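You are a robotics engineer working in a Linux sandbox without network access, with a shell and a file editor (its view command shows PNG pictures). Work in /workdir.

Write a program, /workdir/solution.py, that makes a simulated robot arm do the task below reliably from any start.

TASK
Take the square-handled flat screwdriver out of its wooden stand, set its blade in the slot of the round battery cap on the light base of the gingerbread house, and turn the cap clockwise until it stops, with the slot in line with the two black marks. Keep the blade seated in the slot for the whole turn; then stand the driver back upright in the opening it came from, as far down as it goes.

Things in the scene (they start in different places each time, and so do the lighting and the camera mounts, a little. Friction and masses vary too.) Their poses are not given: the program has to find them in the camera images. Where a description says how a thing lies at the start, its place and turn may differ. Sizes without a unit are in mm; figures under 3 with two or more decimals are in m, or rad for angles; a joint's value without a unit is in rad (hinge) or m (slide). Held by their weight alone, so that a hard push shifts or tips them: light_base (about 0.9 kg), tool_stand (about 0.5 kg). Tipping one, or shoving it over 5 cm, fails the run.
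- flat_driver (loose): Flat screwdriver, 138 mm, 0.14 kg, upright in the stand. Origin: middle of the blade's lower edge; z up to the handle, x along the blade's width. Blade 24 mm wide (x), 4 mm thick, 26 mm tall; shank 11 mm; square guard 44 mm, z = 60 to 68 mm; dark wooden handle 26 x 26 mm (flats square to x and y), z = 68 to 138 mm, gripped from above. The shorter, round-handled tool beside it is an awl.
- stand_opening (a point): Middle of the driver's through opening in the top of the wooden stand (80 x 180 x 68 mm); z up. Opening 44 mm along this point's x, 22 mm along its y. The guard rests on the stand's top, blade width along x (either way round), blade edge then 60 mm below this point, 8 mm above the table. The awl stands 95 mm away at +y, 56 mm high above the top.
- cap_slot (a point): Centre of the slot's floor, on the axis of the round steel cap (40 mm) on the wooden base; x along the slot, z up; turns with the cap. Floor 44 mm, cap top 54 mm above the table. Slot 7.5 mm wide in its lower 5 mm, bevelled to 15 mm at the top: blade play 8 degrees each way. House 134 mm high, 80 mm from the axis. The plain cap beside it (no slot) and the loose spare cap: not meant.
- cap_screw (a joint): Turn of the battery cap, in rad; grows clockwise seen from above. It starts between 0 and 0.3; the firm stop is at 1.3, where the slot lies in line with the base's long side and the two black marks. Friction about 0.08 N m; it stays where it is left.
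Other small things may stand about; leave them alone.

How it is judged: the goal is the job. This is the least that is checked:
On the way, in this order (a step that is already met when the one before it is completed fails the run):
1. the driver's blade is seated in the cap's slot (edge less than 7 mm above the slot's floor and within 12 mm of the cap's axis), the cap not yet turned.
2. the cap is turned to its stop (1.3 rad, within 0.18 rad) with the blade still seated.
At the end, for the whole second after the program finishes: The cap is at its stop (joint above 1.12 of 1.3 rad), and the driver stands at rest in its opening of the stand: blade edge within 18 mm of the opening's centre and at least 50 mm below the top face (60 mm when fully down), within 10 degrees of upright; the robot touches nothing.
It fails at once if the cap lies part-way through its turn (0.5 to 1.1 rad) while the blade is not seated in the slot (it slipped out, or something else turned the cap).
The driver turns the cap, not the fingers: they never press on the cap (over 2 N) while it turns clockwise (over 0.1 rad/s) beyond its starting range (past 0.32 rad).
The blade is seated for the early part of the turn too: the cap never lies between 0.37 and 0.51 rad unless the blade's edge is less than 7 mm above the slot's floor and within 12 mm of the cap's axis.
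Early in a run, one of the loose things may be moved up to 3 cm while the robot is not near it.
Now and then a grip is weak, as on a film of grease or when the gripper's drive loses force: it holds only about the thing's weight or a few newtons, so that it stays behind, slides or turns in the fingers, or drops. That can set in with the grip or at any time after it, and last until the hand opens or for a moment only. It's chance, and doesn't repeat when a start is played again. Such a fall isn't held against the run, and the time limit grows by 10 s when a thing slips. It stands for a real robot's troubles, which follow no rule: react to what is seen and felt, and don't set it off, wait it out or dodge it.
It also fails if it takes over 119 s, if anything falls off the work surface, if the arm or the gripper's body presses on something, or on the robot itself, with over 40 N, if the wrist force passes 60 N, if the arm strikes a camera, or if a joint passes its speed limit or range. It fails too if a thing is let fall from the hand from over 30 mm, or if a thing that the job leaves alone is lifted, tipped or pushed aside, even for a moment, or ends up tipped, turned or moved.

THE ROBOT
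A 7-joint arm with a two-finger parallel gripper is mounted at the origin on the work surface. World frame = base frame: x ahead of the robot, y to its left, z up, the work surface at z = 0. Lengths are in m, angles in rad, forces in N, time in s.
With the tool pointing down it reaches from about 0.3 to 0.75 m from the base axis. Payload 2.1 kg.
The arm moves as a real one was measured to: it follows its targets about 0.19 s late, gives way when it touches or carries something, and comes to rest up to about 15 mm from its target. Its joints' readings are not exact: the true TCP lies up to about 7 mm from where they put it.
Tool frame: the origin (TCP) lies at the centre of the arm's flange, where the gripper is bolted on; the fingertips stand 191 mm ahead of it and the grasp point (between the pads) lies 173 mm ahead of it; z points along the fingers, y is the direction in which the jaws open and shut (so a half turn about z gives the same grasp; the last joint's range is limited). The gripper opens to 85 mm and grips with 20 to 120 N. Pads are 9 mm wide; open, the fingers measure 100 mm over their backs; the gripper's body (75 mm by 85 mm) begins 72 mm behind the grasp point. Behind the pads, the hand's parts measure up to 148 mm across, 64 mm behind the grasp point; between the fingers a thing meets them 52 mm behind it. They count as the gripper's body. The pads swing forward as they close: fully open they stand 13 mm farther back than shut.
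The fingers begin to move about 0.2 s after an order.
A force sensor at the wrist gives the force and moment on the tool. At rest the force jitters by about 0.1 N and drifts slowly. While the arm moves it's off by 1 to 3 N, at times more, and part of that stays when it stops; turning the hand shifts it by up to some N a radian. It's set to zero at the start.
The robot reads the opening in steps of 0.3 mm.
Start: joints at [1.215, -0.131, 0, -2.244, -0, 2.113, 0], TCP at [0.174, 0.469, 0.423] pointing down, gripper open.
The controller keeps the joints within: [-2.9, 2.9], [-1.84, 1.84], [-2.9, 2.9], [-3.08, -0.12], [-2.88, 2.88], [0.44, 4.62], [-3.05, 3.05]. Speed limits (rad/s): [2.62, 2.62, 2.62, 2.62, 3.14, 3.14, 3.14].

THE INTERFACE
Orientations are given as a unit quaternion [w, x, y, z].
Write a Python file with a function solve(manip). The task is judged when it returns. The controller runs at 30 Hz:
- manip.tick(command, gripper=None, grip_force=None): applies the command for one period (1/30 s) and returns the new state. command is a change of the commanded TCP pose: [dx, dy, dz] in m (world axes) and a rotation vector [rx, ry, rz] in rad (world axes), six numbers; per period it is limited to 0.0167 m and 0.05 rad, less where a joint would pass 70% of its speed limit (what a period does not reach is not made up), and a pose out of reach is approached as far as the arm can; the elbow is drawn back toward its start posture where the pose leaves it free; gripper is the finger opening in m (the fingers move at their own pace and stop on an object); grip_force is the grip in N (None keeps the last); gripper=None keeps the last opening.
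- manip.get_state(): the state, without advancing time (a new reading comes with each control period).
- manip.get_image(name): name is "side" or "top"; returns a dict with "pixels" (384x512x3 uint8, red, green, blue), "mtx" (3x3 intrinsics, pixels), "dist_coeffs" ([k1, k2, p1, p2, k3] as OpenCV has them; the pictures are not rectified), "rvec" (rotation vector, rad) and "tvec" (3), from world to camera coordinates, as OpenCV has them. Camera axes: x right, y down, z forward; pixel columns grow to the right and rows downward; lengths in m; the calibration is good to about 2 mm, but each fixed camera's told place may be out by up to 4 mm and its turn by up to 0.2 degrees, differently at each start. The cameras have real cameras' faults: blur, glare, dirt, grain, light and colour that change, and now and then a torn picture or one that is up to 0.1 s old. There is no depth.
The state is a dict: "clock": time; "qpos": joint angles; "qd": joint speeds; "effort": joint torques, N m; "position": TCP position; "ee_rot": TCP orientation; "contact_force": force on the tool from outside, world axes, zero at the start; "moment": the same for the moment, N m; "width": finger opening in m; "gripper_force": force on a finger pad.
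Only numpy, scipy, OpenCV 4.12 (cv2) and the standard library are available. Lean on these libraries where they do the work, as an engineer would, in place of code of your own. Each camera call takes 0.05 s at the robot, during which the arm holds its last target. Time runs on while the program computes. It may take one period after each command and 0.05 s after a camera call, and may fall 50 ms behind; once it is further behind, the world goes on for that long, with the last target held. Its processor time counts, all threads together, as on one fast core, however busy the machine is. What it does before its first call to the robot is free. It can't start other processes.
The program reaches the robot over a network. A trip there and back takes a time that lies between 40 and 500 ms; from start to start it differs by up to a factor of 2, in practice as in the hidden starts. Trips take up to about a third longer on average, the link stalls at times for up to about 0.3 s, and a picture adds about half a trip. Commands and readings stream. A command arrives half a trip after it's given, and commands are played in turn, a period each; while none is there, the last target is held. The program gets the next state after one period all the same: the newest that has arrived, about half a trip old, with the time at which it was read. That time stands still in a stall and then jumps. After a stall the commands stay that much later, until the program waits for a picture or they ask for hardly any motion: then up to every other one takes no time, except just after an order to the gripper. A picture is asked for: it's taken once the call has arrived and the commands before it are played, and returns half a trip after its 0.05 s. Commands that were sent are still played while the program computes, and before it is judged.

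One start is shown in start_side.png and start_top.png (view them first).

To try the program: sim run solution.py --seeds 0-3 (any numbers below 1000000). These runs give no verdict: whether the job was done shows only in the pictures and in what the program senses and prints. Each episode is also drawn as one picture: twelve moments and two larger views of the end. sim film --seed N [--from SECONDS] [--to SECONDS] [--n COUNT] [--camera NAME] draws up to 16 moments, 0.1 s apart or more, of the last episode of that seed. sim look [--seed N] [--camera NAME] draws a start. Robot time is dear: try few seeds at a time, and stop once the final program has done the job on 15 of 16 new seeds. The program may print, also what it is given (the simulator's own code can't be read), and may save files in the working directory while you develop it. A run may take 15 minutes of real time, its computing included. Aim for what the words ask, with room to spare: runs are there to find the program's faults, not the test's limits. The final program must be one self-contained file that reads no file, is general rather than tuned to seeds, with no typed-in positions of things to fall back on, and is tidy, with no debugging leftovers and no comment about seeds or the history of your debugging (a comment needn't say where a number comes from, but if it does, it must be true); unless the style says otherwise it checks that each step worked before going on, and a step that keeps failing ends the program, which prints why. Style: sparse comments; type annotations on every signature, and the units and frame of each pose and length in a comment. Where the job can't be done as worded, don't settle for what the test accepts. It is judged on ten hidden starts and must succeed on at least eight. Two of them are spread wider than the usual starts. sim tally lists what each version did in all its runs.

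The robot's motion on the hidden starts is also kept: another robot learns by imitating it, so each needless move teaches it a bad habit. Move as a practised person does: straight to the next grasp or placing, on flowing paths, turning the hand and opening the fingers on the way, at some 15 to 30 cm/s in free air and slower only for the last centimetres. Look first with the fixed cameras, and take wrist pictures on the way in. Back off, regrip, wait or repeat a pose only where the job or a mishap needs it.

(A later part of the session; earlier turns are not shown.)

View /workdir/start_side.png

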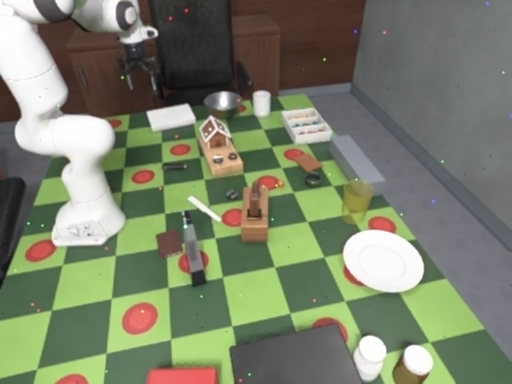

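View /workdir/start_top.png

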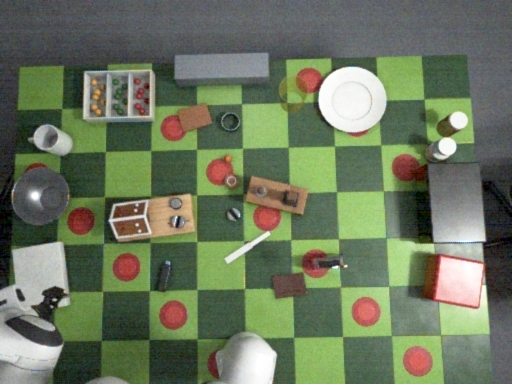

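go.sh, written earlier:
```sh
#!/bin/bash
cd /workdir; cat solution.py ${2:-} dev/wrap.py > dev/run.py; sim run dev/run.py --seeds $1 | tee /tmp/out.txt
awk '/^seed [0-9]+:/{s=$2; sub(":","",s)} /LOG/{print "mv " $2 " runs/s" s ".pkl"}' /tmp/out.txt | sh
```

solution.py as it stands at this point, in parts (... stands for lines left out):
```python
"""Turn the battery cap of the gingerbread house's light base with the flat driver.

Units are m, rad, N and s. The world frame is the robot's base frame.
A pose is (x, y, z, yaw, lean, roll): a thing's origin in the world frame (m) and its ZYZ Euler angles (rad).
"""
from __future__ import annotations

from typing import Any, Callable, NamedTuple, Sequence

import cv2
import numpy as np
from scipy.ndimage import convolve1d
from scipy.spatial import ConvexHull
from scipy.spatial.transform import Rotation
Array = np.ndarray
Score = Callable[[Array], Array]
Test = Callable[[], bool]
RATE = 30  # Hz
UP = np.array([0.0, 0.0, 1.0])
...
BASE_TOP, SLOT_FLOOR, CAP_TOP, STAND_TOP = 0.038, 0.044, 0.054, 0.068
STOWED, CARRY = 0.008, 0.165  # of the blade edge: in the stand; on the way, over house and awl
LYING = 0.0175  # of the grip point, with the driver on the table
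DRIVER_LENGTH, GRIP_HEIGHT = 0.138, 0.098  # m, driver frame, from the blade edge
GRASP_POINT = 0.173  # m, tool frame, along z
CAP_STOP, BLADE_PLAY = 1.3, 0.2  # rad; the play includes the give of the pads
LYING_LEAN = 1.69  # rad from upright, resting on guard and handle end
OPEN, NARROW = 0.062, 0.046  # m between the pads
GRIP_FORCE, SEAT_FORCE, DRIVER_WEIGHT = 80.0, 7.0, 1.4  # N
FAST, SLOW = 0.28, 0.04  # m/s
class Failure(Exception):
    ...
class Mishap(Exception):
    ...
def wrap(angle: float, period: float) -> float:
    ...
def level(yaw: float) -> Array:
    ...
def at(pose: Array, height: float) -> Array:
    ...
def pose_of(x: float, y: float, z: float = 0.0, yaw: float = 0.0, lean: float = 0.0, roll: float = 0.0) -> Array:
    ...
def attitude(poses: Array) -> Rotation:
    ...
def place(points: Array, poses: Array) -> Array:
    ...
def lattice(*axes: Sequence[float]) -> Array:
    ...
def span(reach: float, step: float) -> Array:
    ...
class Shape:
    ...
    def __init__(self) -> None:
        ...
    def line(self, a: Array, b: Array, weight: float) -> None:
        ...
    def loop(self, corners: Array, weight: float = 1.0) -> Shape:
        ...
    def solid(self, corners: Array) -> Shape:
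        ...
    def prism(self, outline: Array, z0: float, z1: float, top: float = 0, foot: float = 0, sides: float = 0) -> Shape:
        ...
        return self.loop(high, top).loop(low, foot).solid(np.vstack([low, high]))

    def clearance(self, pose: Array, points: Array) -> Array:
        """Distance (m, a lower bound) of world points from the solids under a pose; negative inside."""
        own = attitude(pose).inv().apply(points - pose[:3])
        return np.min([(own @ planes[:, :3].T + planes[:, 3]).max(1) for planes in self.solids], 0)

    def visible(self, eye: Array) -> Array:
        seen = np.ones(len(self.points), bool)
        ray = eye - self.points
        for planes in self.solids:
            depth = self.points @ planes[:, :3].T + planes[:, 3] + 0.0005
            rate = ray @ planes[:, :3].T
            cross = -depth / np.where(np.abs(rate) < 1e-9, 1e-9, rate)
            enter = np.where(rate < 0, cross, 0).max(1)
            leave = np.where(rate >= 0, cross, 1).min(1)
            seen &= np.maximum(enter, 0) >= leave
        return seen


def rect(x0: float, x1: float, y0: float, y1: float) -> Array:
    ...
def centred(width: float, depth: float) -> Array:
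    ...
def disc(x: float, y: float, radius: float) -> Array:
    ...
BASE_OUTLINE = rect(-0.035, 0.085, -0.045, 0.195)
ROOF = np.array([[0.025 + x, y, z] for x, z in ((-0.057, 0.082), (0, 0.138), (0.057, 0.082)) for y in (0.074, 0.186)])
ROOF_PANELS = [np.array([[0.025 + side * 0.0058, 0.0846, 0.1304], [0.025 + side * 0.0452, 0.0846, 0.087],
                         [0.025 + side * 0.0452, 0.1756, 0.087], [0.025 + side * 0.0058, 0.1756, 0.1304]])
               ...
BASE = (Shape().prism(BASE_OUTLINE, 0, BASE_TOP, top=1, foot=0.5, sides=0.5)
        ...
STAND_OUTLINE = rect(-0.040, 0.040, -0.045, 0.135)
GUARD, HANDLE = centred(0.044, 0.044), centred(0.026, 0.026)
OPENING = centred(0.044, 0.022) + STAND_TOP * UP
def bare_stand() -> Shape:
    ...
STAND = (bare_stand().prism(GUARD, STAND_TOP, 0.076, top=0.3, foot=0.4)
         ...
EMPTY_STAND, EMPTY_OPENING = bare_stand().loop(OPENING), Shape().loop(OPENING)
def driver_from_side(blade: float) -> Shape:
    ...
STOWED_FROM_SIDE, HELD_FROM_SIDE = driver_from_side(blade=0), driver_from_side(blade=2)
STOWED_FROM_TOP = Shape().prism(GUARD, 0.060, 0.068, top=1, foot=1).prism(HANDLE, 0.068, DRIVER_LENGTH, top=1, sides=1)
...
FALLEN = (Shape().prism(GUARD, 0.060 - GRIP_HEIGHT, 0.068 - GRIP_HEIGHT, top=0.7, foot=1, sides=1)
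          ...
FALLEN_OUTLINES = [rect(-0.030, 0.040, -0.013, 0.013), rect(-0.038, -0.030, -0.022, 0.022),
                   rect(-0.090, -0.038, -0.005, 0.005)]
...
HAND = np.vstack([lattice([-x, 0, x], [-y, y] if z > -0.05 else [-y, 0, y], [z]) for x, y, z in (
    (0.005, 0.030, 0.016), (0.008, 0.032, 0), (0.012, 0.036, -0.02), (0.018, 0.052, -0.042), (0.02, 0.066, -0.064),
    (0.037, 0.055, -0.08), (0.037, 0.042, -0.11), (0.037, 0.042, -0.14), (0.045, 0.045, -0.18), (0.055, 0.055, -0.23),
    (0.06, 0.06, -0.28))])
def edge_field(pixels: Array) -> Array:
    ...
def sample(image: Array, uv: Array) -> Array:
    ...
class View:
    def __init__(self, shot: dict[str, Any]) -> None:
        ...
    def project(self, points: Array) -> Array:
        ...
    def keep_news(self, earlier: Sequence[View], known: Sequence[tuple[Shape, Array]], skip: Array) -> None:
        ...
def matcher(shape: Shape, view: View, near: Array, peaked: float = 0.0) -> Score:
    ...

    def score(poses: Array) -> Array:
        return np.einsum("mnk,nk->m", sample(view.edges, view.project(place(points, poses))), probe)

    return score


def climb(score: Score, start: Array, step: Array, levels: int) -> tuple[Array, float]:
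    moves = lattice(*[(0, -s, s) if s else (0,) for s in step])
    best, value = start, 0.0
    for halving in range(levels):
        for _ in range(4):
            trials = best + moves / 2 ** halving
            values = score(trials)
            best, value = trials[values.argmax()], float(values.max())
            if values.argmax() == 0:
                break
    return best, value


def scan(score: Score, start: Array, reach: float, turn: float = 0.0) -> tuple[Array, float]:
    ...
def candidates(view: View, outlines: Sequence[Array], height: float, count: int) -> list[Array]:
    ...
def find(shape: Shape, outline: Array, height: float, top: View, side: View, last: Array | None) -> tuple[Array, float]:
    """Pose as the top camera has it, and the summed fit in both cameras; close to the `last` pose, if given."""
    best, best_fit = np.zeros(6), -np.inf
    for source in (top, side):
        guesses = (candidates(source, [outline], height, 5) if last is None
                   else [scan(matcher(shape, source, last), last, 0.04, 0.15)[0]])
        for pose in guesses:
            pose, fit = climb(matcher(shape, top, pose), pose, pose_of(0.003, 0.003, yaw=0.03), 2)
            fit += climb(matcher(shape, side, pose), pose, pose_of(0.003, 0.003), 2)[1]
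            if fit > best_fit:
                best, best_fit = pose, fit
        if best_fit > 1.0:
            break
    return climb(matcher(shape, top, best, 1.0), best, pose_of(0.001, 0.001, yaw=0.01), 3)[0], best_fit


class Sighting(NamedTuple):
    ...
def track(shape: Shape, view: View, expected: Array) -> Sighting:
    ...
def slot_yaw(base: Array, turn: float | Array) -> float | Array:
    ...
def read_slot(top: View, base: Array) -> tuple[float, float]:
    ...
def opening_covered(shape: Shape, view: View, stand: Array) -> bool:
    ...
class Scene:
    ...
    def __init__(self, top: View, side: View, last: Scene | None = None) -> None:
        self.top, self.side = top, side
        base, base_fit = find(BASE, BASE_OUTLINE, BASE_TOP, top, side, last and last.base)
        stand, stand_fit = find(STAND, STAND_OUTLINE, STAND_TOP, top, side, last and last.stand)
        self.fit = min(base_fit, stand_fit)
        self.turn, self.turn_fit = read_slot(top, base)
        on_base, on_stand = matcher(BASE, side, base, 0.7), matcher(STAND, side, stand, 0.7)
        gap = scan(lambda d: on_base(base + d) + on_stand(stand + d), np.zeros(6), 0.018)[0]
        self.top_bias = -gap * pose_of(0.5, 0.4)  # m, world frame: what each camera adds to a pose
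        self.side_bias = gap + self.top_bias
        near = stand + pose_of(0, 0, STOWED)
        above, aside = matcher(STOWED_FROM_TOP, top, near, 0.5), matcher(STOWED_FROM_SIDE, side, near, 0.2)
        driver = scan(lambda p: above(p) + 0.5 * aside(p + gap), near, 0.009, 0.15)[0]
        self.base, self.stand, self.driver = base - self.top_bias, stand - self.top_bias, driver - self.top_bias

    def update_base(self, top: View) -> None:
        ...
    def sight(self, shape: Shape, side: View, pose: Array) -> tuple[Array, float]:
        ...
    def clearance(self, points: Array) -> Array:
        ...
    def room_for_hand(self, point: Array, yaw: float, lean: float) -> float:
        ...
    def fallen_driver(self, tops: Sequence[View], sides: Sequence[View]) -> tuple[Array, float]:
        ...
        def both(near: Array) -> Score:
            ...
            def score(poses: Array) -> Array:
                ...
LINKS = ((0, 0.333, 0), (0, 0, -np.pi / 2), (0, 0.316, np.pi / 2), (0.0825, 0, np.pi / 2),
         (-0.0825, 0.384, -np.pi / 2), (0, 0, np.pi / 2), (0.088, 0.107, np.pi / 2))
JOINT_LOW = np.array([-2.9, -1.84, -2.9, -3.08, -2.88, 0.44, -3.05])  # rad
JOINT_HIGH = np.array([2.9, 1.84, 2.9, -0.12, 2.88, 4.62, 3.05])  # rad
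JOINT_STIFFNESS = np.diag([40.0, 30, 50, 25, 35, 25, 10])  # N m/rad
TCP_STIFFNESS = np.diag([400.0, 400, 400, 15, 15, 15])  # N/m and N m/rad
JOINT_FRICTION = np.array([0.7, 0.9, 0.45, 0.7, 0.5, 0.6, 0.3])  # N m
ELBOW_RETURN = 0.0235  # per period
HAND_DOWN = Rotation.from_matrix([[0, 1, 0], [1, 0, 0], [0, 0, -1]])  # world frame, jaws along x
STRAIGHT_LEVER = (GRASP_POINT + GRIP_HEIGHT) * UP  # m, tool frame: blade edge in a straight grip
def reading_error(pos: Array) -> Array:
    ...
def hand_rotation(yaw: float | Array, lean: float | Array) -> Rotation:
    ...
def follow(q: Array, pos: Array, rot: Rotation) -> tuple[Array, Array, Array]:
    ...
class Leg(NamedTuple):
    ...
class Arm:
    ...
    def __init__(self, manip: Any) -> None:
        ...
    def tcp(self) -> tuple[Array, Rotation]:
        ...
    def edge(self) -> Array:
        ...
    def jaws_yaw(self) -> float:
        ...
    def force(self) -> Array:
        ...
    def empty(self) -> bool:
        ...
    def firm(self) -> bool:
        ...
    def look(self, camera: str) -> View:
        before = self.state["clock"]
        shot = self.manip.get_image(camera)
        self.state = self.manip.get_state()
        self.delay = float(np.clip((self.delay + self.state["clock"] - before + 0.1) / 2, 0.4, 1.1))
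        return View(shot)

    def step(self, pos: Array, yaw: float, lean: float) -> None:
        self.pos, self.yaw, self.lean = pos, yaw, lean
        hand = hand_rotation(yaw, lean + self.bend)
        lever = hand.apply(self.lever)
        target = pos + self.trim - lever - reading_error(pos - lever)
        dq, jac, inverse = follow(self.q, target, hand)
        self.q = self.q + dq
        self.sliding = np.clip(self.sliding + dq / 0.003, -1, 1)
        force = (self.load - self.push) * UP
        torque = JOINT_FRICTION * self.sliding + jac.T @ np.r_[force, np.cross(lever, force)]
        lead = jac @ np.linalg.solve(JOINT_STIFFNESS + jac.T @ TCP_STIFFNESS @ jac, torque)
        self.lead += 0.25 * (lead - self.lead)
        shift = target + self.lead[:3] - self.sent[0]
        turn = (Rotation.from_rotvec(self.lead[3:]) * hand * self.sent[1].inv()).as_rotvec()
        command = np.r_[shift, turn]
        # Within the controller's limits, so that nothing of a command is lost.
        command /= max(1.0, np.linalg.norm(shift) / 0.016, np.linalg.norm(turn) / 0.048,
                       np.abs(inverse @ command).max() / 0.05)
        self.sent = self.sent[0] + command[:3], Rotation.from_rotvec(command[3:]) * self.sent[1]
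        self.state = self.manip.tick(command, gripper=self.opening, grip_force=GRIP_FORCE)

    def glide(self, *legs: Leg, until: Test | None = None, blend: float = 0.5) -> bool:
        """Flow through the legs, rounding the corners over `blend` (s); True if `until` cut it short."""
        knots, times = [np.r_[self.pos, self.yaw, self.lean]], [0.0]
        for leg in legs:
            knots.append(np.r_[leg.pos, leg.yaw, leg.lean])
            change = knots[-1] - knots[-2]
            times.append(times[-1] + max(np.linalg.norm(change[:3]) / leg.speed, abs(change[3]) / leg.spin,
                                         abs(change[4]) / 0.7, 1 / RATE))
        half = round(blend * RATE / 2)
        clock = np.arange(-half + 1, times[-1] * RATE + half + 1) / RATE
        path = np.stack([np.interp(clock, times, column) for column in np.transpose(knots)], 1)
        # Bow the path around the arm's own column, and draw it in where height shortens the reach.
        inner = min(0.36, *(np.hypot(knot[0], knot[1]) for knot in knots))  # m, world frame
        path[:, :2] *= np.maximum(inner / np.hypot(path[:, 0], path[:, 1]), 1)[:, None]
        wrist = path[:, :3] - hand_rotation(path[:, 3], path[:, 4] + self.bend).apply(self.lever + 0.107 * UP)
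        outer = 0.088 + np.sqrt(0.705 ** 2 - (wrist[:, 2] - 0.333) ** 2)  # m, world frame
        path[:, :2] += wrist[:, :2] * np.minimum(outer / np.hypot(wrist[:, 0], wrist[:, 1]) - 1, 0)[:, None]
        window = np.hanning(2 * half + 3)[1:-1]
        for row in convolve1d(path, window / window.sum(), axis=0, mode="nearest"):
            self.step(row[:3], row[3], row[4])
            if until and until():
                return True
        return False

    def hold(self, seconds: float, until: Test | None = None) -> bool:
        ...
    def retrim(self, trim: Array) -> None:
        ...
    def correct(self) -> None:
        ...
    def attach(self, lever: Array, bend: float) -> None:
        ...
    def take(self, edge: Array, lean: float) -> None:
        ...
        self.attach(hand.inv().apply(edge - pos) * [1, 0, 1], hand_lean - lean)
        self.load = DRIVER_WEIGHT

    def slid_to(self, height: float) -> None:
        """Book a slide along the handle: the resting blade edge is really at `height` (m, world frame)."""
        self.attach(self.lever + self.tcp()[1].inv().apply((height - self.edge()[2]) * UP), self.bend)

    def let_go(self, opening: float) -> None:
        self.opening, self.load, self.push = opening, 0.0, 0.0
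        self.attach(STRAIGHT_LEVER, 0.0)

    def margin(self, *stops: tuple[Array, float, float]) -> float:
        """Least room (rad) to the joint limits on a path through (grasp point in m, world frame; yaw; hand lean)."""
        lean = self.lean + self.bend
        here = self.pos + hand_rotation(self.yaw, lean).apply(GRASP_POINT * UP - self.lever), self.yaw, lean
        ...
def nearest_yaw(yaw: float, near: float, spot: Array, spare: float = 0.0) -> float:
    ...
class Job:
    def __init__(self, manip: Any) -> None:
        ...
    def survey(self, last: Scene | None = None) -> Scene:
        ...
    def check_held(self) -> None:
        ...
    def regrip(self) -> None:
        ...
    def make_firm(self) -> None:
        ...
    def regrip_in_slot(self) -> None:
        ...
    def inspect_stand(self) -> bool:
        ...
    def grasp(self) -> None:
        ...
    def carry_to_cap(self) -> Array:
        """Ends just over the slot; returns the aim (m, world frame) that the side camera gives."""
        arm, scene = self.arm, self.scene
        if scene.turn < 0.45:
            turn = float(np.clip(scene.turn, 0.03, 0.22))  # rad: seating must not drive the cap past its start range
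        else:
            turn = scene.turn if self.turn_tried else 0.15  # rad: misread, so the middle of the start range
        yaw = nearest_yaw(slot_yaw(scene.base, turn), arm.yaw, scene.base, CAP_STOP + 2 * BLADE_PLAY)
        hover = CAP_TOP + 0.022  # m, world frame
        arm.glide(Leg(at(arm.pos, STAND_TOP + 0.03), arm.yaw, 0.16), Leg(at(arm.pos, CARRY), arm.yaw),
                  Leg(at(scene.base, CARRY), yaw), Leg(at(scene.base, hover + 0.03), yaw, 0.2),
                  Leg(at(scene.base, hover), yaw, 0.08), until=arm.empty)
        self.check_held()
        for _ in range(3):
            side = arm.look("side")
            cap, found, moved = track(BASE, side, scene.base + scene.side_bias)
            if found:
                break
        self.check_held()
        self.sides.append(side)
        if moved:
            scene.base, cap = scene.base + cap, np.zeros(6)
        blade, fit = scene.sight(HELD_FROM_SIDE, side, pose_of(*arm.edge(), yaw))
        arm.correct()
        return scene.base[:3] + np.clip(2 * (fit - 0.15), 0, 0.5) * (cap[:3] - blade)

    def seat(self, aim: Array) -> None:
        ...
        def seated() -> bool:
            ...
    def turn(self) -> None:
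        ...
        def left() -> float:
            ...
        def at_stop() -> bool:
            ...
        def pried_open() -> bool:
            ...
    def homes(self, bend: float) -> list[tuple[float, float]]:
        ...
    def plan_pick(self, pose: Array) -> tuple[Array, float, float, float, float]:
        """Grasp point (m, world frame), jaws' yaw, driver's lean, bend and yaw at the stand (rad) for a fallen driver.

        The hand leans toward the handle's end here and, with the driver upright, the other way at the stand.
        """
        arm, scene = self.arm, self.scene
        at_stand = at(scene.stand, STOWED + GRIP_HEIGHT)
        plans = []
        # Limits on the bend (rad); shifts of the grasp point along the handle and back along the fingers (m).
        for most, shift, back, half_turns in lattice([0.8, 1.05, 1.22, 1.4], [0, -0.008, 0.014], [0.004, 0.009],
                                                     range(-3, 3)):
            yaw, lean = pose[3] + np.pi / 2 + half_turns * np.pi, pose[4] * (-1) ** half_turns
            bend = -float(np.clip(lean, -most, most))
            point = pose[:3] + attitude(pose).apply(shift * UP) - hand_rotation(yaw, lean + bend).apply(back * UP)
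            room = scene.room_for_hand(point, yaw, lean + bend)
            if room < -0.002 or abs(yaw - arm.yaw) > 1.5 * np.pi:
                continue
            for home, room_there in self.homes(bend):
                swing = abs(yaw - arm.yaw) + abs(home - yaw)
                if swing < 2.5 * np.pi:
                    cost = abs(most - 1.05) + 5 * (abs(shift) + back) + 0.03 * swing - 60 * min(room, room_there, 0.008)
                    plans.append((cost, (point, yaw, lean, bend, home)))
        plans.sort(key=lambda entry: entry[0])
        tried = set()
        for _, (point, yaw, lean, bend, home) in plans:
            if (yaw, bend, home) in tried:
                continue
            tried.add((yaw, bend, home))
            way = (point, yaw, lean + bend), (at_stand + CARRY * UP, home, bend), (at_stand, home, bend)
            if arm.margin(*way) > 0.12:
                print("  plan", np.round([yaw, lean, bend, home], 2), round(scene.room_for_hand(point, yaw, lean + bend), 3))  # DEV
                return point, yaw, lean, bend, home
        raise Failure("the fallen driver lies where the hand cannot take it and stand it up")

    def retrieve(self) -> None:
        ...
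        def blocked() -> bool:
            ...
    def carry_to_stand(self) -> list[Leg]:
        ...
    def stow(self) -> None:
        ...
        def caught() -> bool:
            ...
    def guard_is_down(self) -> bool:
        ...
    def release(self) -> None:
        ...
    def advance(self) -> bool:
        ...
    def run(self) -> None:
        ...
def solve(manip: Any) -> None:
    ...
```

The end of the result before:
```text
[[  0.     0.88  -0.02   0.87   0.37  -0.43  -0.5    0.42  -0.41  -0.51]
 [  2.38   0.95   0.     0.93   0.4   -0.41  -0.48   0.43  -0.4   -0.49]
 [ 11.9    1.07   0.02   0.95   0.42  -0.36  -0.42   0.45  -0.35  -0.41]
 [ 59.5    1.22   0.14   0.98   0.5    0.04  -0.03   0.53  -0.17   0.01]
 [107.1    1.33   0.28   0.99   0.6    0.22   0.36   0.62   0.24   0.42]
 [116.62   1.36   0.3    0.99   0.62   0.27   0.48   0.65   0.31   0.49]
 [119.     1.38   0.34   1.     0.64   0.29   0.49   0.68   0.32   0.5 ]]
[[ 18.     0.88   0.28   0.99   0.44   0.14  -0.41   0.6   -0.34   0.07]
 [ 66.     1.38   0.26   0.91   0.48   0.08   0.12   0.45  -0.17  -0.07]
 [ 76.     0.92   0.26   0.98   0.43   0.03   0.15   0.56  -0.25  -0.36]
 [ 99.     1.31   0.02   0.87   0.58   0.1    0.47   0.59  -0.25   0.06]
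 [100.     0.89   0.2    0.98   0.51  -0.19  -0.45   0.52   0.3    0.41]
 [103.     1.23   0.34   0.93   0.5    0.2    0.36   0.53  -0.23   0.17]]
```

```bash
cd /workdir && python - <<'EOF'
s=open('solution.py').read()
def rep(a,b):
    global s
    assert s.count(a)==1,(s.count(a),a)
    s=s.replace(a,b)
rep('''        if scene.turn < 0.45:
            turn = float(np.clip(scene.turn, 0.03, 0.22))  # rad: seating must not drive the cap past its start range
        else:
            turn = scene.turn if self.turn_tried else 0.15  # rad: misread, so the middle of the start range
''','''        turn = scene.turn  # rad
        if turn < 0.45 or not self.turn_tried:
            turn = float(np.clip(turn, 0.03, 0.22))  # seating must not drive the cap past its start range
''')
rep('''                return point, yaw, lean, bend, home''','''                return point, yaw, lean, bend, home''')
open('solution.py','w').write(s)
EOF
cp solution.py dev/full.py; grep -v '# DEV' dev/full.py > solution.py; awk 'length>120{print FILENAME": "FNR}' solution.py; python -m pyflakes solution.py 2>&1 | head; python - <<'EOF'
import ast,re,collections
src=open('/workdir/solution.py').read();t=ast.parse(src)
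for n in ast.walk(t):
    if isinstance(n,ast.FunctionDef):
        if n.returns is None or any(a.annotation is None and a.arg!='self' for a in n.args.args+n.args.kwonlyargs+([n.args.vararg] if n.args.vararg else [])):print('unannotated',n.name)
        st={x.id for x in ast.walk(n) if isinstance(x,ast.Name) and isinstance(x.ctx,ast.Store)}|{a.arg for a in n.args.args}
        ld={x.id for x in ast.walk(n) if isinstance(x,ast.Name) and isinstance(x.ctx,ast.Load)}
        if st-ld-{'_','self'}:print('unused',n.name,st-ld)
    if isinstance(n,ast.Lambda):print('lambda',n.lineno,ast.unparse(n)[:90])
c=collections.Counter(re.findall(r'[A-Za-z_]\w+',src))
names={n.name for n in ast.walk(t) if isinstance(n,(ast.FunctionDef,ast.ClassDef))}|{x.id for x in ast.walk(t) if isinstance(x,ast.Name) and isinstance(x.ctx,ast.Store)}|{x.attr for x in ast.walk(t) if isinstance(x,ast.Attribute) and isinstance(x.ctx,ast.Store)}
print([k for k in names if c[k]==1])
EOF
sed -n '/^class Job/,$p' solution.py
```

```text
unused candidates {'total', '_'}
lambda 419 lambda p: score(p) - (np.linalg.norm(p - expected, axis=1) / 0.03) ** 2
lambda 400 lambda d: on_base(base + d) + on_stand(stand + d)
lambda 405 lambda p: above(p) + 0.5 * aside(p + gap)
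lambda 898 lambda entry: entry[0]
lambda 985 lambda: arm.edge()[2] < STOWED + 0.003 or arm.empty()
lambda 991 lambda: arm.force()[2] < 3
lambda 462 lambda r: r[1]
lambda 859 lambda: at_stop() or pried_open() or arm.empty()
lambda 984 lambda: arm.empty() or caught()
lambda 461 lambda r: -r[1]
[]
class Job:
    def __init__(self, manip: Any) -> None:
        self.arm = Arm(manip)
        self.parked = Leg(self.arm.pos, self.arm.yaw)
        self.scene = self.survey()
        self.tops, self.sides = [self.scene.top], [self.scene.side]  # pictures with the driver in the stand
        self.driver_in = "stand"  # or "hand", or "nowhere known"
        self.handled = self.turn_tried = self.turned = False
        self.home = self.parked  # where the held driver goes back to
        self.picked_up = False  # the driver is held as it was found after a fall
        self.blade_yaw = 0.0  # rad from the jaws' axis

    def survey(self, last: Scene | None = None) -> Scene:
        for _ in range(6):
            scene = Scene(self.arm.look("top"), self.arm.look("side"), last)
            if scene.fit > 0.8:
                return scene
        raise Failure("the base and the stand cannot be made out in the pictures")

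    def check_held(self) -> None:
        arm = self.arm
        if arm.empty():
            over_stand = np.linalg.norm((arm.edge() - self.scene.stand[:3])[:2]) < 0.03
            self.driver_in = "stand" if over_stand else "nowhere known"
            arm.let_go(OPEN)
            raise Mishap("the driver slipped out of the fingers")

    def regrip(self) -> None:
        """The driver must be resting on something."""
        arm = self.arm
        self.check_held()
        print("The grip is weak; gripping again.")
        arm.opening = arm.state["width"] + 0.010
        arm.hold(0.2)
        arm.opening = 0.0
        arm.hold(arm.delay + 0.3)

    def make_firm(self) -> None:
        for _ in range(3):
            if self.arm.hold(0.4, self.arm.firm):
                return
            self.regrip()
        if not self.arm.firm():
            raise Failure("the fingers get no firm grip on the driver")

    def regrip_in_slot(self) -> None:
        """The hand bears down on the driver, which keeps it upright while the fingers let go."""
        arm = self.arm
        arm.push = 1.6 * SEAT_FORCE
        arm.hold(0.5)
        self.regrip()
        self.make_firm()
        arm.slid_to(SLOT_FLOOR)
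        arm.push = SEAT_FORCE
        arm.glide(Leg(at(arm.pos, SLOT_FLOOR), arm.yaw, SLOW), blend=0.3)

    def inspect_stand(self) -> bool:
        """Bring the open hand over the handle and see that the driver stands there."""
        arm, scene = self.arm, self.scene
        hover = STOWED + 0.075  # m, world frame
        yaw = nearest_yaw(scene.driver[3], arm.yaw, scene.driver)
        if np.linalg.norm((arm.pos - scene.driver[:3])[:2]) < 0.015 and abs(arm.lean) < 0.1:
            arm.glide(Leg(at(arm.pos, hover), arm.yaw, 0.2))
        else:
            rise = [Leg(at(arm.pos, hover + 0.04), arm.yaw, lean=arm.lean / 2)] if arm.pos[2] < hover + 0.04 else []
            arm.glide(*rise, Leg(at(scene.driver, hover + 0.04), yaw), Leg(at(scene.driver, hover), yaw, 0.12))
        side = arm.look("side")
        offset, _, moved = track(STAND, side, scene.stand + scene.side_bias)
        if moved:
            scene.stand, scene.driver = scene.stand + offset, scene.driver + offset
        if not self.handled:
            return True
        if not opening_covered(STOWED_FROM_SIDE, side, scene.stand + scene.side_bias):
            return False
        scene.driver = scene.stand + pose_of(0, 0, STOWED)
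        scene.driver[:3] += np.clip(scene.sight(STOWED_FROM_SIDE, side, scene.driver)[0], -0.006, 0.006)
        if self.turn_tried and not self.turned:
            scene.update_base(arm.look("top"))
            self.turned = scene.turn > CAP_STOP - 0.1
        return True

    def grasp(self) -> None:
        arm, scene = self.arm, self.scene
        yaw = nearest_yaw(scene.driver[3], arm.yaw, scene.driver)
        arm.correct()
        arm.glide(Leg(at(scene.driver, STOWED + 0.063), yaw, 0.1), Leg(at(scene.driver, STOWED), yaw, 0.12))
        arm.opening = 0.0
        arm.hold(0.1)
        top, side = arm.look("top"), arm.look("side")
        scene.update_base(top)
        self.tops.append(top)
        self.handled = True
        self.make_firm()
        arm.take(at(scene.driver, STOWED), 0.0)
        self.driver_in, self.picked_up, self.blade_yaw = "hand", False, 0.0
        # Closing drew the driver along the jaws to where the hand truly is.
        jaws = level(yaw)
        drawn = scene.sight(STOWED_FROM_SIDE, side, pose_of(*arm.edge(), yaw))[0] @ jaws
        self.home = Leg(at(scene.stand, STOWED) - 0.7 * drawn * jaws, yaw + wrap(scene.stand[3] - yaw, np.pi))

    def carry_to_cap(self) -> Array:
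        """Ends just over the slot; returns the aim (m, world frame) that the side camera gives."""
        arm, scene = self.arm, self.scene
        turn = scene.turn  # rad
        if turn < 0.45 or not self.turn_tried:
            turn = float(np.clip(turn, 0.03, 0.22))  # seating must not drive the cap past its start range
        yaw = nearest_yaw(slot_yaw(scene.base, turn), arm.yaw, scene.base, CAP_STOP + 2 * BLADE_PLAY)
        hover = CAP_TOP + 0.022  # m, world frame
        arm.glide(Leg(at(arm.pos, STAND_TOP + 0.03), arm.yaw, 0.16), Leg(at(arm.pos, CARRY), arm.yaw),
                  Leg(at(scene.base, CARRY), yaw), Leg(at(scene.base, hover + 0.03), yaw, 0.2),
                  Leg(at(scene.base, hover), yaw, 0.08), until=arm.empty)
        self.check_held()
        for _ in range(3):
            side = arm.look("side")
            cap, found, moved = track(BASE, side, scene.base + scene.side_bias)
            if found:
                break
        self.check_held()
        self.sides.append(side)
        if moved:
            scene.base, cap = scene.base + cap, np.zeros(6)
        blade, fit = scene.sight(HELD_FROM_SIDE, side, pose_of(*arm.edge(), yaw))
        arm.correct()
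        return scene.base[:3] + np.clip(2 * (fit - 0.15), 0, 0.5) * (cap[:3] - blade)

    def seat(self, aim: Array) -> None:
        """Lower the blade at `aim` (m, world frame); where it lands on the cap, try beside it."""
        arm = self.arm
        yaw, rest = arm.yaw, arm.force()
        across = level(yaw + np.pi / 2)
        offsets = list(np.copysign(1, (aim - self.scene.base[:3]) @ across) * np.array([0.008, -0.008, 0.015, -0.015]))
        offset, last = 0.0, np.inf  # m: across the slot; height of the previous landing, world frame

        def seated() -> bool:
            return abs(arm.edge()[2] - SLOT_FLOOR) < 0.0035 and (arm.force() - rest)[2] > 3

        for _ in range(6):
            spot = aim + offset * across
            arm.glide(Leg(at(arm.pos, max(arm.pos[2], CAP_TOP + 0.012)), yaw, 0.08),
                      Leg(at(spot, CAP_TOP + 0.008), yaw, SLOW), Leg(at(spot, SLOT_FLOOR), yaw, SLOW), blend=0.3)
            arm.push = SEAT_FORCE
            done = arm.hold(arm.delay + 1.1, seated)
            if done and arm.firm():
                return
            self.check_held()
            height = arm.edge()[2]
            if done or height < SLOT_FLOOR:  # in the slot, but the grip is weak or the fingers slid down the handle
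                self.regrip_in_slot()
                return
            arm.push = 0.0
            on_bevel = height < CAP_TOP - 0.0025
            if height > CAP_TOP + 0.004 or (on_bevel and abs(height - last) < 0.001):
                arm.slid_to(CAP_TOP if height > CAP_TOP else SLOT_FLOOR)
                raise Mishap("the handle slid in the fingers")
            last = height
            if on_bevel:
                offset += np.copysign(0.004, (arm.force() - rest) @ across)
            elif offsets:
                offset = offsets.pop(0)
            else:
                break
        raise Mishap("the blade did not find the slot")

    def turn(self) -> None:
        arm = self.arm
        free = arm.state["moment"][2]
        stop = slot_yaw(self.scene.base, CAP_STOP)
        end = arm.yaw - wrap(arm.yaw - stop - 0.7, np.pi) - 0.7 - BLADE_PLAY
        spot = at(arm.edge(), SLOT_FLOOR)
        running: list[float] = []
        self.turn_tried = True

        def left() -> float:
            return wrap(arm.jaws_yaw() - end, 2 * np.pi)

        def at_stop() -> bool:
            torque = arm.state["moment"][2] - free
            if 0.15 < left() < 0.7:
                running.append(torque)
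            return left() < 0.12 and torque > (np.median(running) if running else 0.1) + 0.06

        def pried_open() -> bool:
            return arm.state["width"] > 0.028

        for _ in range(4):
            height = arm.edge()[2]  # m, world frame
            arm.glide(Leg(spot, end + 0.02, SLOW, 0.7), Leg(spot, end - 0.2, SLOW, 0.05),
                      until=lambda: at_stop() or pried_open() or arm.empty())
            if not pried_open():
                break
            arm.glide(Leg(spot, end + left() + 0.15, SLOW), blend=0.3)  # square to the handle again
            self.regrip_in_slot()
        self.check_held()
        self.turned = at_stop() or arm.hold(arm.delay, at_stop)
        if not arm.firm() or arm.edge()[2] < min(height, SLOT_FLOOR) - 0.003:
            self.regrip_in_slot()

    def homes(self, bend: float) -> list[tuple[float, float]]:
        """Yaws (rad, world frame) at which the blade fits the opening, each with the bent hand's room (m) there."""
        scene = self.scene
        yaws = scene.stand[3] + self.blade_yaw + np.pi * np.arange(-2, 3)
        rooms = [scene.room_for_hand(at(scene.stand, STOWED + GRIP_HEIGHT), yaw, bend) for yaw in yaws]
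        return [(yaw, room) for yaw, room in zip(yaws, rooms) if room > 0.005]

    def plan_pick(self, pose: Array) -> tuple[Array, float, float, float, float]:
        """Grasp point (m, world frame), jaws' yaw, driver's lean, bend and yaw at the stand (rad) for a fallen driver.

        The hand leans toward the handle's end here and, with the driver upright, the other way at the stand.
        """
        arm, scene = self.arm, self.scene
        at_stand = at(scene.stand, STOWED + GRIP_HEIGHT)
        plans = []
        # Limits on the bend (rad); shifts of the grasp point along the handle and back along the fingers (m).
        for most, shift, back, half_turns in lattice([0.8, 1.05, 1.22, 1.4], [0, -0.008, 0.014], [0.004, 0.009],
                                                     range(-3, 3)):
            yaw, lean = pose[3] + np.pi / 2 + half_turns * np.pi, pose[4] * (-1) ** half_turns
            bend = -float(np.clip(lean, -most, most))
            point = pose[:3] + attitude(pose).apply(shift * UP) - hand_rotation(yaw, lean + bend).apply(back * UP)
            room = scene.room_for_hand(point, yaw, lean + bend)
            if room < -0.002 or abs(yaw - arm.yaw) > 1.5 * np.pi:
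                continue
            for home, room_there in self.homes(bend):
                swing = abs(yaw - arm.yaw) + abs(home - yaw)
                if swing < 2.5 * np.pi:
                    cost = abs(most - 1.05) + 5 * (abs(shift) + back) + 0.03 * swing - 60 * min(room, room_there, 0.008)
                    plans.append((cost, (point, yaw, lean, bend, home)))
        plans.sort(key=lambda entry: entry[0])
        tried = set()
        for _, (point, yaw, lean, bend, home) in plans:
            if (yaw, bend, home) in tried:
                continue
            tried.add((yaw, bend, home))
            way = (point, yaw, lean + bend), (at_stand + CARRY * UP, home, bend), (at_stand, home, bend)
            if arm.margin(*way) > 0.12:
                return point, yaw, lean, bend, home
        raise Failure("the fallen driver lies where the hand cannot take it and stand it up")

    def retrieve(self) -> None:
        """Look for the driver with the arm out of the way, and pick it up from where it fell."""
        arm = self.arm
        arm.glide(Leg(at(arm.pos, max(arm.pos[2], 0.12)), arm.yaw, lean=arm.lean), self.parked)
        arm.retrim(np.zeros(3))
        scene = self.scene = self.survey(self.scene)
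        self.turned = self.turned or (scene.turn > CAP_STOP - 0.1 and scene.turn_fit > 0.9)
        if opening_covered(STOWED_FROM_TOP, scene.top, scene.stand + scene.top_bias):
            self.driver_in, self.handled = "stand", False
            return
        pose, fit = scene.fallen_driver(self.tops, self.sides)
        if fit < 0.55:
            raise Mishap("the driver is nowhere to be seen")
        self.blade_yaw = np.pi / 2 - pose[5]
        point, yaw, lean, bend, home = self.plan_pick(pose)
        hand_lean = lean + bend
        inward = hand_rotation(yaw, hand_lean).apply(UP)
        grip = point + GRIP_HEIGHT * inward
        over = grip - 0.06 * inward
        arm.opening = NARROW
        arm.glide(Leg(at(over, 0.11), yaw, lean=hand_lean), Leg(over, yaw, 0.15, lean=hand_lean))
        arm.hold(arm.delay + 0.2)
        arm.correct()
        rest = arm.force()

        def blocked() -> bool:
            return np.linalg.norm(arm.force() - rest) > 8

        arm.glide(Leg(grip - 0.045 * inward, yaw, 0.06, lean=hand_lean), Leg(grip, yaw, SLOW, lean=hand_lean),
                  until=blocked)
        arm.opening = 0.0
        arm.hold(arm.delay + 0.4)
        if arm.state["width"] < 0.023:
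            arm.let_go(NARROW)
            arm.hold(0.3)
            raise Mishap("the pads did not close on the fallen driver's handle")
        self.make_firm()
        arm.take(pose[:3] - attitude(pose).apply(GRIP_HEIGHT * UP), lean)
        self.driver_in, self.picked_up, self.home = "hand", True, Leg(at(scene.stand, STOWED), home)

    def carry_to_stand(self) -> list[Leg]:
        """The way up from wherever the driver is, and over to just above the opening."""
        arm = self.arm
        arm.push = 0.0
        arm.retrim(np.zeros(3))
        yaw = arm.yaw
        legs = []
        if self.turn_tried and np.linalg.norm(arm.edge() - at(self.scene.base, SLOT_FLOOR)) < 0.03:
            yaw += 0.9 * BLADE_PLAY  # off the slot's walls
            legs.append(Leg(arm.pos, yaw, SLOW, 0.7))
        return legs + [Leg(arm.pos + 0.02 * UP, yaw, 0.08, lean=arm.lean),
                       Leg(at(arm.pos, max(CARRY, arm.pos[2] + 0.02)), yaw, lean=arm.lean),
                       Leg(at(self.home.pos, CARRY), self.home.yaw),
                       Leg(at(self.home.pos, STAND_TOP + 0.02), self.home.yaw, 0.2)]

    def stow(self) -> None:
        arm, scene = self.arm, self.scene
        aim, yaw = self.home.pos, self.home.yaw
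        way = self.carry_to_stand()
        if self.picked_up:
            arm.glide(*way, until=arm.empty)
            self.check_held()
            arm.hold(arm.delay + 0.2)
            arm.correct()
            way = [Leg(at(aim, STAND_TOP + 0.01), yaw, SLOW)]
        along, across = level(scene.stand[3]), level(scene.stand[3] + np.pi / 2)

        def caught() -> bool:
            return np.linalg.norm((arm.edge() - aim)[:2]) < 0.03 and arm.force()[2] > 6

        for offset in (0 * across, 0.006 * across, -0.006 * across, 0.013 * across, -0.013 * across,
                       0.01 * along, -0.01 * along):
            spot = aim + offset
            way = way or [Leg(at(spot, arm.pos[2]), yaw, SLOW)]
            arm.glide(*way, Leg(at(spot, STOWED - 0.004), yaw, 0.03 if offset.any() else 0.06),
                      until=lambda: arm.empty() or caught())
            arm.hold(arm.delay + 1.0, lambda: arm.edge()[2] < STOWED + 0.003 or arm.empty())
            self.check_held()
            if arm.edge()[2] < STOWED + 0.018 or self.guard_is_down():
                self.release()
                return
            arm.glide(Leg(at(arm.pos, arm.edge()[2] + 0.012), yaw, 0.1), blend=0.3)
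            arm.hold(arm.delay + 0.5, lambda: arm.force()[2] < 3)
            way = []
        if self.picked_up:
            self.blade_yaw = np.pi / 2 - self.blade_yaw
            for home, _ in self.homes(arm.bend):
                if abs(home - yaw) < 2 and arm.margin((at(aim, STOWED + GRIP_HEIGHT), home, arm.bend)) > 0.12:
                    self.home = Leg(aim, home)
        raise Mishap("the blade did not go into the opening")

    def guard_is_down(self) -> bool:
        """The hand stopped high: tell a handle that slid in the fingers from a blade that is caught."""
        arm, scene = self.arm, self.scene
        if arm.edge()[2] > STOWED + DRIVER_LENGTH - GRIP_HEIGHT + 0.01:
            return False
        side = arm.look("side")
        down, caught = (scene.sight(STOWED_FROM_SIDE, side, pose_of(*at(arm.edge(), z), scene.stand[3]))[1]
                        for z in (STOWED, arm.edge()[2]))
        return down > caught + 0.15 or arm.edge()[2] < STOWED + 0.018

    def release(self) -> None:
        arm = self.arm
        height = arm.edge()[2]
        if height > STOWED + 0.006:
            arm.glide(Leg(at(arm.pos, height - 0.003), arm.yaw, 0.1), blend=0.3)
        arm.let_go(OPEN)
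        arm.hold(0.3)
        if self.picked_up:
            back = arm.pos - 0.07 * hand_rotation(arm.yaw, arm.lean).apply(UP)
            arm.glide(Leg(back, arm.yaw, 0.15, lean=arm.lean))
        self.driver_in, self.handled = "stand", True

    def advance(self) -> bool:
        """Do the next part of the job; True once it is done."""
        if self.driver_in == "hand":
            self.stow()
        elif self.driver_in != "stand":
            self.retrieve()
        elif not self.inspect_stand():
            self.driver_in = "nowhere known"
            raise Mishap("the driver is not in the stand")
        elif self.turned:
            return True
        else:
            self.grasp()
            self.seat(self.carry_to_cap())
            self.turn()
            self.stow()
            if not self.turned:
                raise Mishap("the cap's stop was not felt")
        return False

    def run(self) -> None:
        last = ""
        for _ in range(6):
            try:
                while not self.advance():
                    pass
                return
            except Mishap as mishap:
                last = str(mishap)
                print(f"Mishap at {self.arm.state['clock']:.0f} s: {last}.")
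        raise Failure(f"too many mishaps, the last being that {last}")


def solve(manip: Any) -> None:
    try:
        Job(manip).run()
        print("Done: the cap is at its stop and the driver is back in the stand.")
    except Failure as failure:
        print(f"Stopped: {failure}.")
```

```bash
cd /workdir && python - <<'EOF'
s=open('dev/full.py').read()
def rep(a,b,n=1):
    global s
    assert s.count(a)==n,(s.count(a),a)
    s=s.replace(a,b)
rep('''Units are m, rad, N and s. The world frame is the robot's base frame.
''','''Units are m, rad, N and s. Points, heights and yaws are in the world frame (the robot's base frame) unless noted.
''')
rep('''            pose, fit = climb(matcher(shape, top, pose)''','''            pose, fit = climb(matcher(shape, top, pose)''')
rep('''def climb(score: Score, start: Array, step: Array, levels: int) -> tuple[Array, float]:
''','''def climb(score: Score, start: Array, step: Array, levels: int) -> tuple[Array, float]:
    """Best pose near `start`, and its fit, by ever finer steps (m and rad, world frame)."""
''')
rep('''    def visible(self, eye: Array) -> Array:
''','''    def visible(self, eye: Array) -> Array:
        """Which samples show from `eye` (m, own frame)."""
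''')
rep('''        self.base, self.stand, self.driver = base - self.top_bias, stand - self.top_bias, driver - self.top_bias
''','''        self.base, self.stand = base - self.top_bias, stand - self.top_bias  # m and rad, world frame
        self.driver = driver - self.top_bias  # m and rad, world frame
''')
rep('''        self.turn, self.turn_fit = read_slot(top, base)
''','''        self.turn, self.turn_fit = read_slot(top, base)  # rad, the cap's joint
''')
rep('''    def step(self, pos: Array, yaw: float, lean: float) -> None:
''','''    def step(self, pos: Array, yaw: float, lean: float) -> None:
        """One period toward a blade edge position (m, world frame), yaw and lean (rad)."""
''')
rep('''    def let_go(self, opening: float) -> None:
''','''    def let_go(self, opening: float) -> None:
        """Open the pads to `opening` (m)."""
''')
rep('''        self.home = self.parked  # where the held driver goes back to
''','''        self.home = self.parked  # m and rad, world frame: where the held driver goes back to
''')
rep('''        self.parked = Leg(self.arm.pos, self.arm.yaw)
''','''        self.parked = Leg(self.arm.pos, self.arm.yaw)  # m and rad, world frame
''')
rep('''pose_of(*arm.edge(), yaw))[0] @ jaws
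''','''pose_of(*arm.edge(), yaw))[0] @ jaws  # m
''')
rep('''            spot = aim + offset * across
''','''            spot = aim + offset * across  # m, world frame
''')
rep('''            height = arm.edge()[2]
            if done or''','''            height = arm.edge()[2]  # m, world frame
            if done or''')
rep('''        free = arm.state["moment"][2]
        stop = slot_yaw(self.scene.base, CAP_STOP)
        end = arm.yaw - wrap(arm.yaw - stop - 0.7, np.pi) - 0.7 - BLADE_PLAY
        spot = at(arm.edge(), SLOT_FLOOR)
        running: list[float] = []
''','''        free = arm.state["moment"][2]  # N m, world frame
        stop = slot_yaw(self.scene.base, CAP_STOP)  # rad, world frame: the slot's yaw
        end = arm.yaw - wrap(arm.yaw - stop - 0.7, np.pi) - 0.7 - BLADE_PLAY  # rad, world frame: the jaws' yaw
        spot = at(arm.edge(), SLOT_FLOOR)  # m, world frame
        running: list[float] = []  # N m, while the cap turns freely
''')
rep('''    def turn(self) -> None:
''','''    def turn(self) -> None:
        """Turn clockwise, bearing down, and creep on until the torque shows the stop."""
''')
rep('''        at_stand = at(scene.stand, STOWED + GRIP_HEIGHT)
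''','''        at_stand = at(scene.stand, STOWED + GRIP_HEIGHT)  # m, world frame
''')
rep('''        grip = point + GRIP_HEIGHT * inward
        over = grip - 0.06 * inward
''','''        grip = point + GRIP_HEIGHT * inward  # m, world frame, as in Leg
        over = grip - 0.06 * inward  # m, world frame
''')
rep('''        aim, yaw = self.home.pos, self.home.yaw
''','''        aim, yaw = self.home.pos, self.home.yaw  # m and rad, world frame
''')
rep('''            spot = aim + offset
''','''            spot = aim + offset  # m, world frame
''')
rep('''        height = arm.edge()[2]
        if height > STOWED''','''        height = arm.edge()[2]  # m, world frame
        if height > STOWED''')
rep('''            back = arm.pos - 0.07 * hand_rotation(arm.yaw, arm.lean).apply(UP)
''','''            back = arm.pos - 0.07 * hand_rotation(arm.yaw, arm.lean).apply(UP)  # m, world frame
''')
rep('''.apply(self.lever + 0.107 * UP)
        outer = 0.088 + np.sqrt(0.705 ** 2 - (wrist[:, 2] - 0.333) ** 2)  # m, world frame
''','''.apply(self.lever + 0.107 * UP)
        outer = 0.088 + np.sqrt(0.705 ** 2 - (wrist[:, 2] - 0.333) ** 2)  # m, world frame: the wrist's radius
''')
open('dev/full.py','w').write(s)
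EOF
grep -v '# DEV' dev/full.py > solution.py; awk 'length>120{print FILENAME": "FNR}' solution.py; grep -n -i -E 'seed|debug|DEV|print' solution.py; sed -i 's/cat solution.py/cat dev\/full.py/' dev/go.sh; sim run solution.py --seeds 200-203
```

```text
708:        print("The grip is weak; gripping again.")
1057:                print(f"Mishap at {self.arm.state['clock']:.0f} s: {last}.")
1064:        print("Done: the cap is at its stop and the driver is back in the stand.")
1066:        print(f"Stopped: {failure}.")
seed 200: ran (28.32 s, 0.19 s of it while the program computed)
  peaks (forces smoothed over 0.04 s; joint_speed as a share of its limit): {'wrist_N': 9.88, 'joint_speed': 0.27}
  printed:
    Done: the cap is at its stop and the driver is back in the stand.
seed 201: ran (28.03 s, 0.21 s of it while the program computed)
  peaks (forces smoothed over 0.04 s; joint_speed as a share of its limit): {'wrist_N': 9.61, 'joint_speed': 0.26}
  printed:
    Done: the cap is at its stop and the driver is back in the stand.
seed 202: ran (28.42 s, 0.2 s of it while the program computed)
  peaks (forces smoothed over 0.04 s; joint_speed as a share of its limit): {'wrist_N': 9.67, 'joint_speed': 0.35}
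  printed:
    Done: the cap is at its stop and the driver is back in the stand.
seed 203: ran (27.61 s, 0.22 s of it while the program computed)
  peaks (forces smoothed over 0.04 s; joint_speed as a share of its limit): {'wrist_N': 9.1, 'joint_speed': 0.31}
  printed:
    Done: the cap is at its stop and the driver is back in the stand.
seed 200 drawn, picture: /workdir/pics/film_57_200.png
seed 201 drawn, picture: /workdir/pics/film_57_201.png
seed 202 drawn, picture: /workdir/pics/film_57_202.png
seed 203 drawn, picture: /workdir/pics/film_57_203.png
4 run
```

View /workdir/pics/film_57_200.png

```bash
cd /workdir && sim run solution.py --seeds 204-209
```

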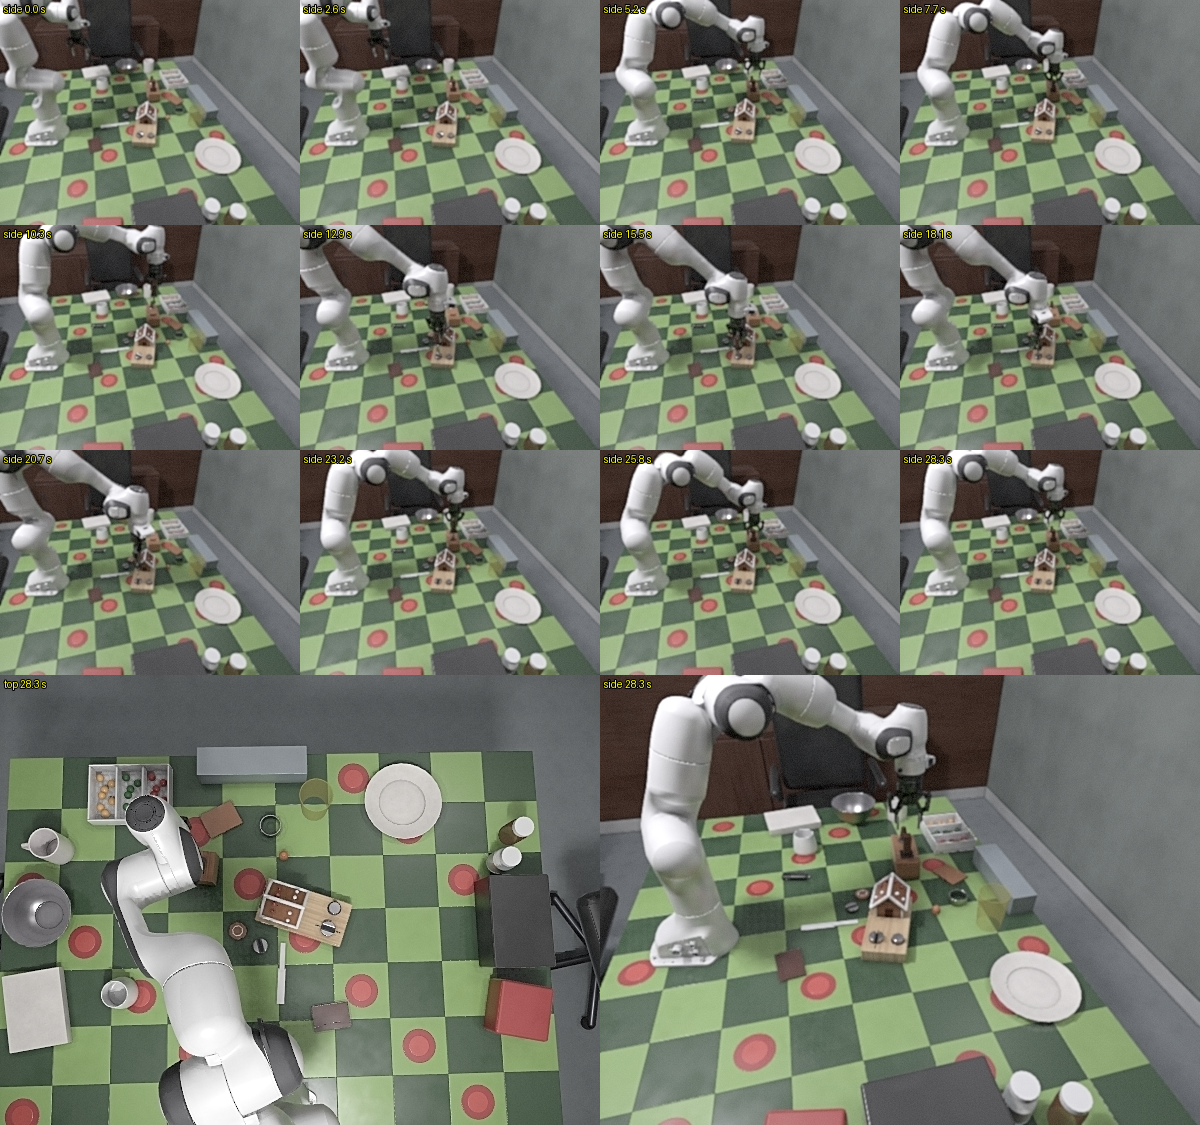

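```text
seed 204: ran (31.34 s, 0.39 s of it while the program computed)
  peaks (forces smoothed over 0.04 s; joint_speed as a share of its limit): {'wrist_N': 8.29, 'joint_speed': 0.24}
  printed:
    The grip is weak; gripping again.
    Done: the cap is at its stop and the driver is back in the stand.
seed 205: ran (26.23 s, 0.21 s of it while the program computed)
  peaks (forces smoothed over 0.04 s; joint_speed as a share of its limit): {'wrist_N': 10.18, 'joint_speed': 0.24}
  printed:
    Done: the cap is at its stop and the driver is back in the stand.
seed 206: ran (26.51 s, 0.22 s of it while the program computed)
  peaks (forces smoothed over 0.04 s; joint_speed as a share of its limit): {'wrist_N': 8.16, 'joint_speed': 0.3}
  printed:
    Done: the cap is at its stop and the driver is back in the stand.
seed 207: ran (25.81 s, 0.23 s of it while the program computed)
  peaks (forces smoothed over 0.04 s; joint_speed as a share of its limit): {'wrist_N': 9.68, 'joint_speed': 0.22}
  printed:
    Done: the cap is at its stop and the driver is back in the stand.
seed 208: ran (27.61 s, 0.24 s of it while the program computed)
  peaks (forces smoothed over 0.04 s; joint_speed as a share of its limit): {'wrist_N': 10.97, 'joint_speed': 0.34}
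  printed:
    Done: the cap is at its stop and the driver is back in the stand.
seed 209: ran (26.31 s, 0.1 s of it while the program computed)
  peaks (forces smoothed over 0.04 s; joint_speed as a share of its limit): {'wrist_N': 10.4, 'joint_speed': 0.48}
  printed:
    Done: the cap is at its stop and the driver is back in the stand.
seed 204 drawn, picture: /workdir/pics/film_63_204.png
seed 205 drawn, picture: /workdir/pics/film_63_205.png
seed 206 drawn, picture: /workdir/pics/film_63_206.png
seed 207 drawn, picture: /workdir/pics/film_63_207.png
seed 208 drawn, picture: /workdir/pics/film_63_208.png
seed 209 drawn, picture: /workdir/pics/film_63_209.png
6 run
```

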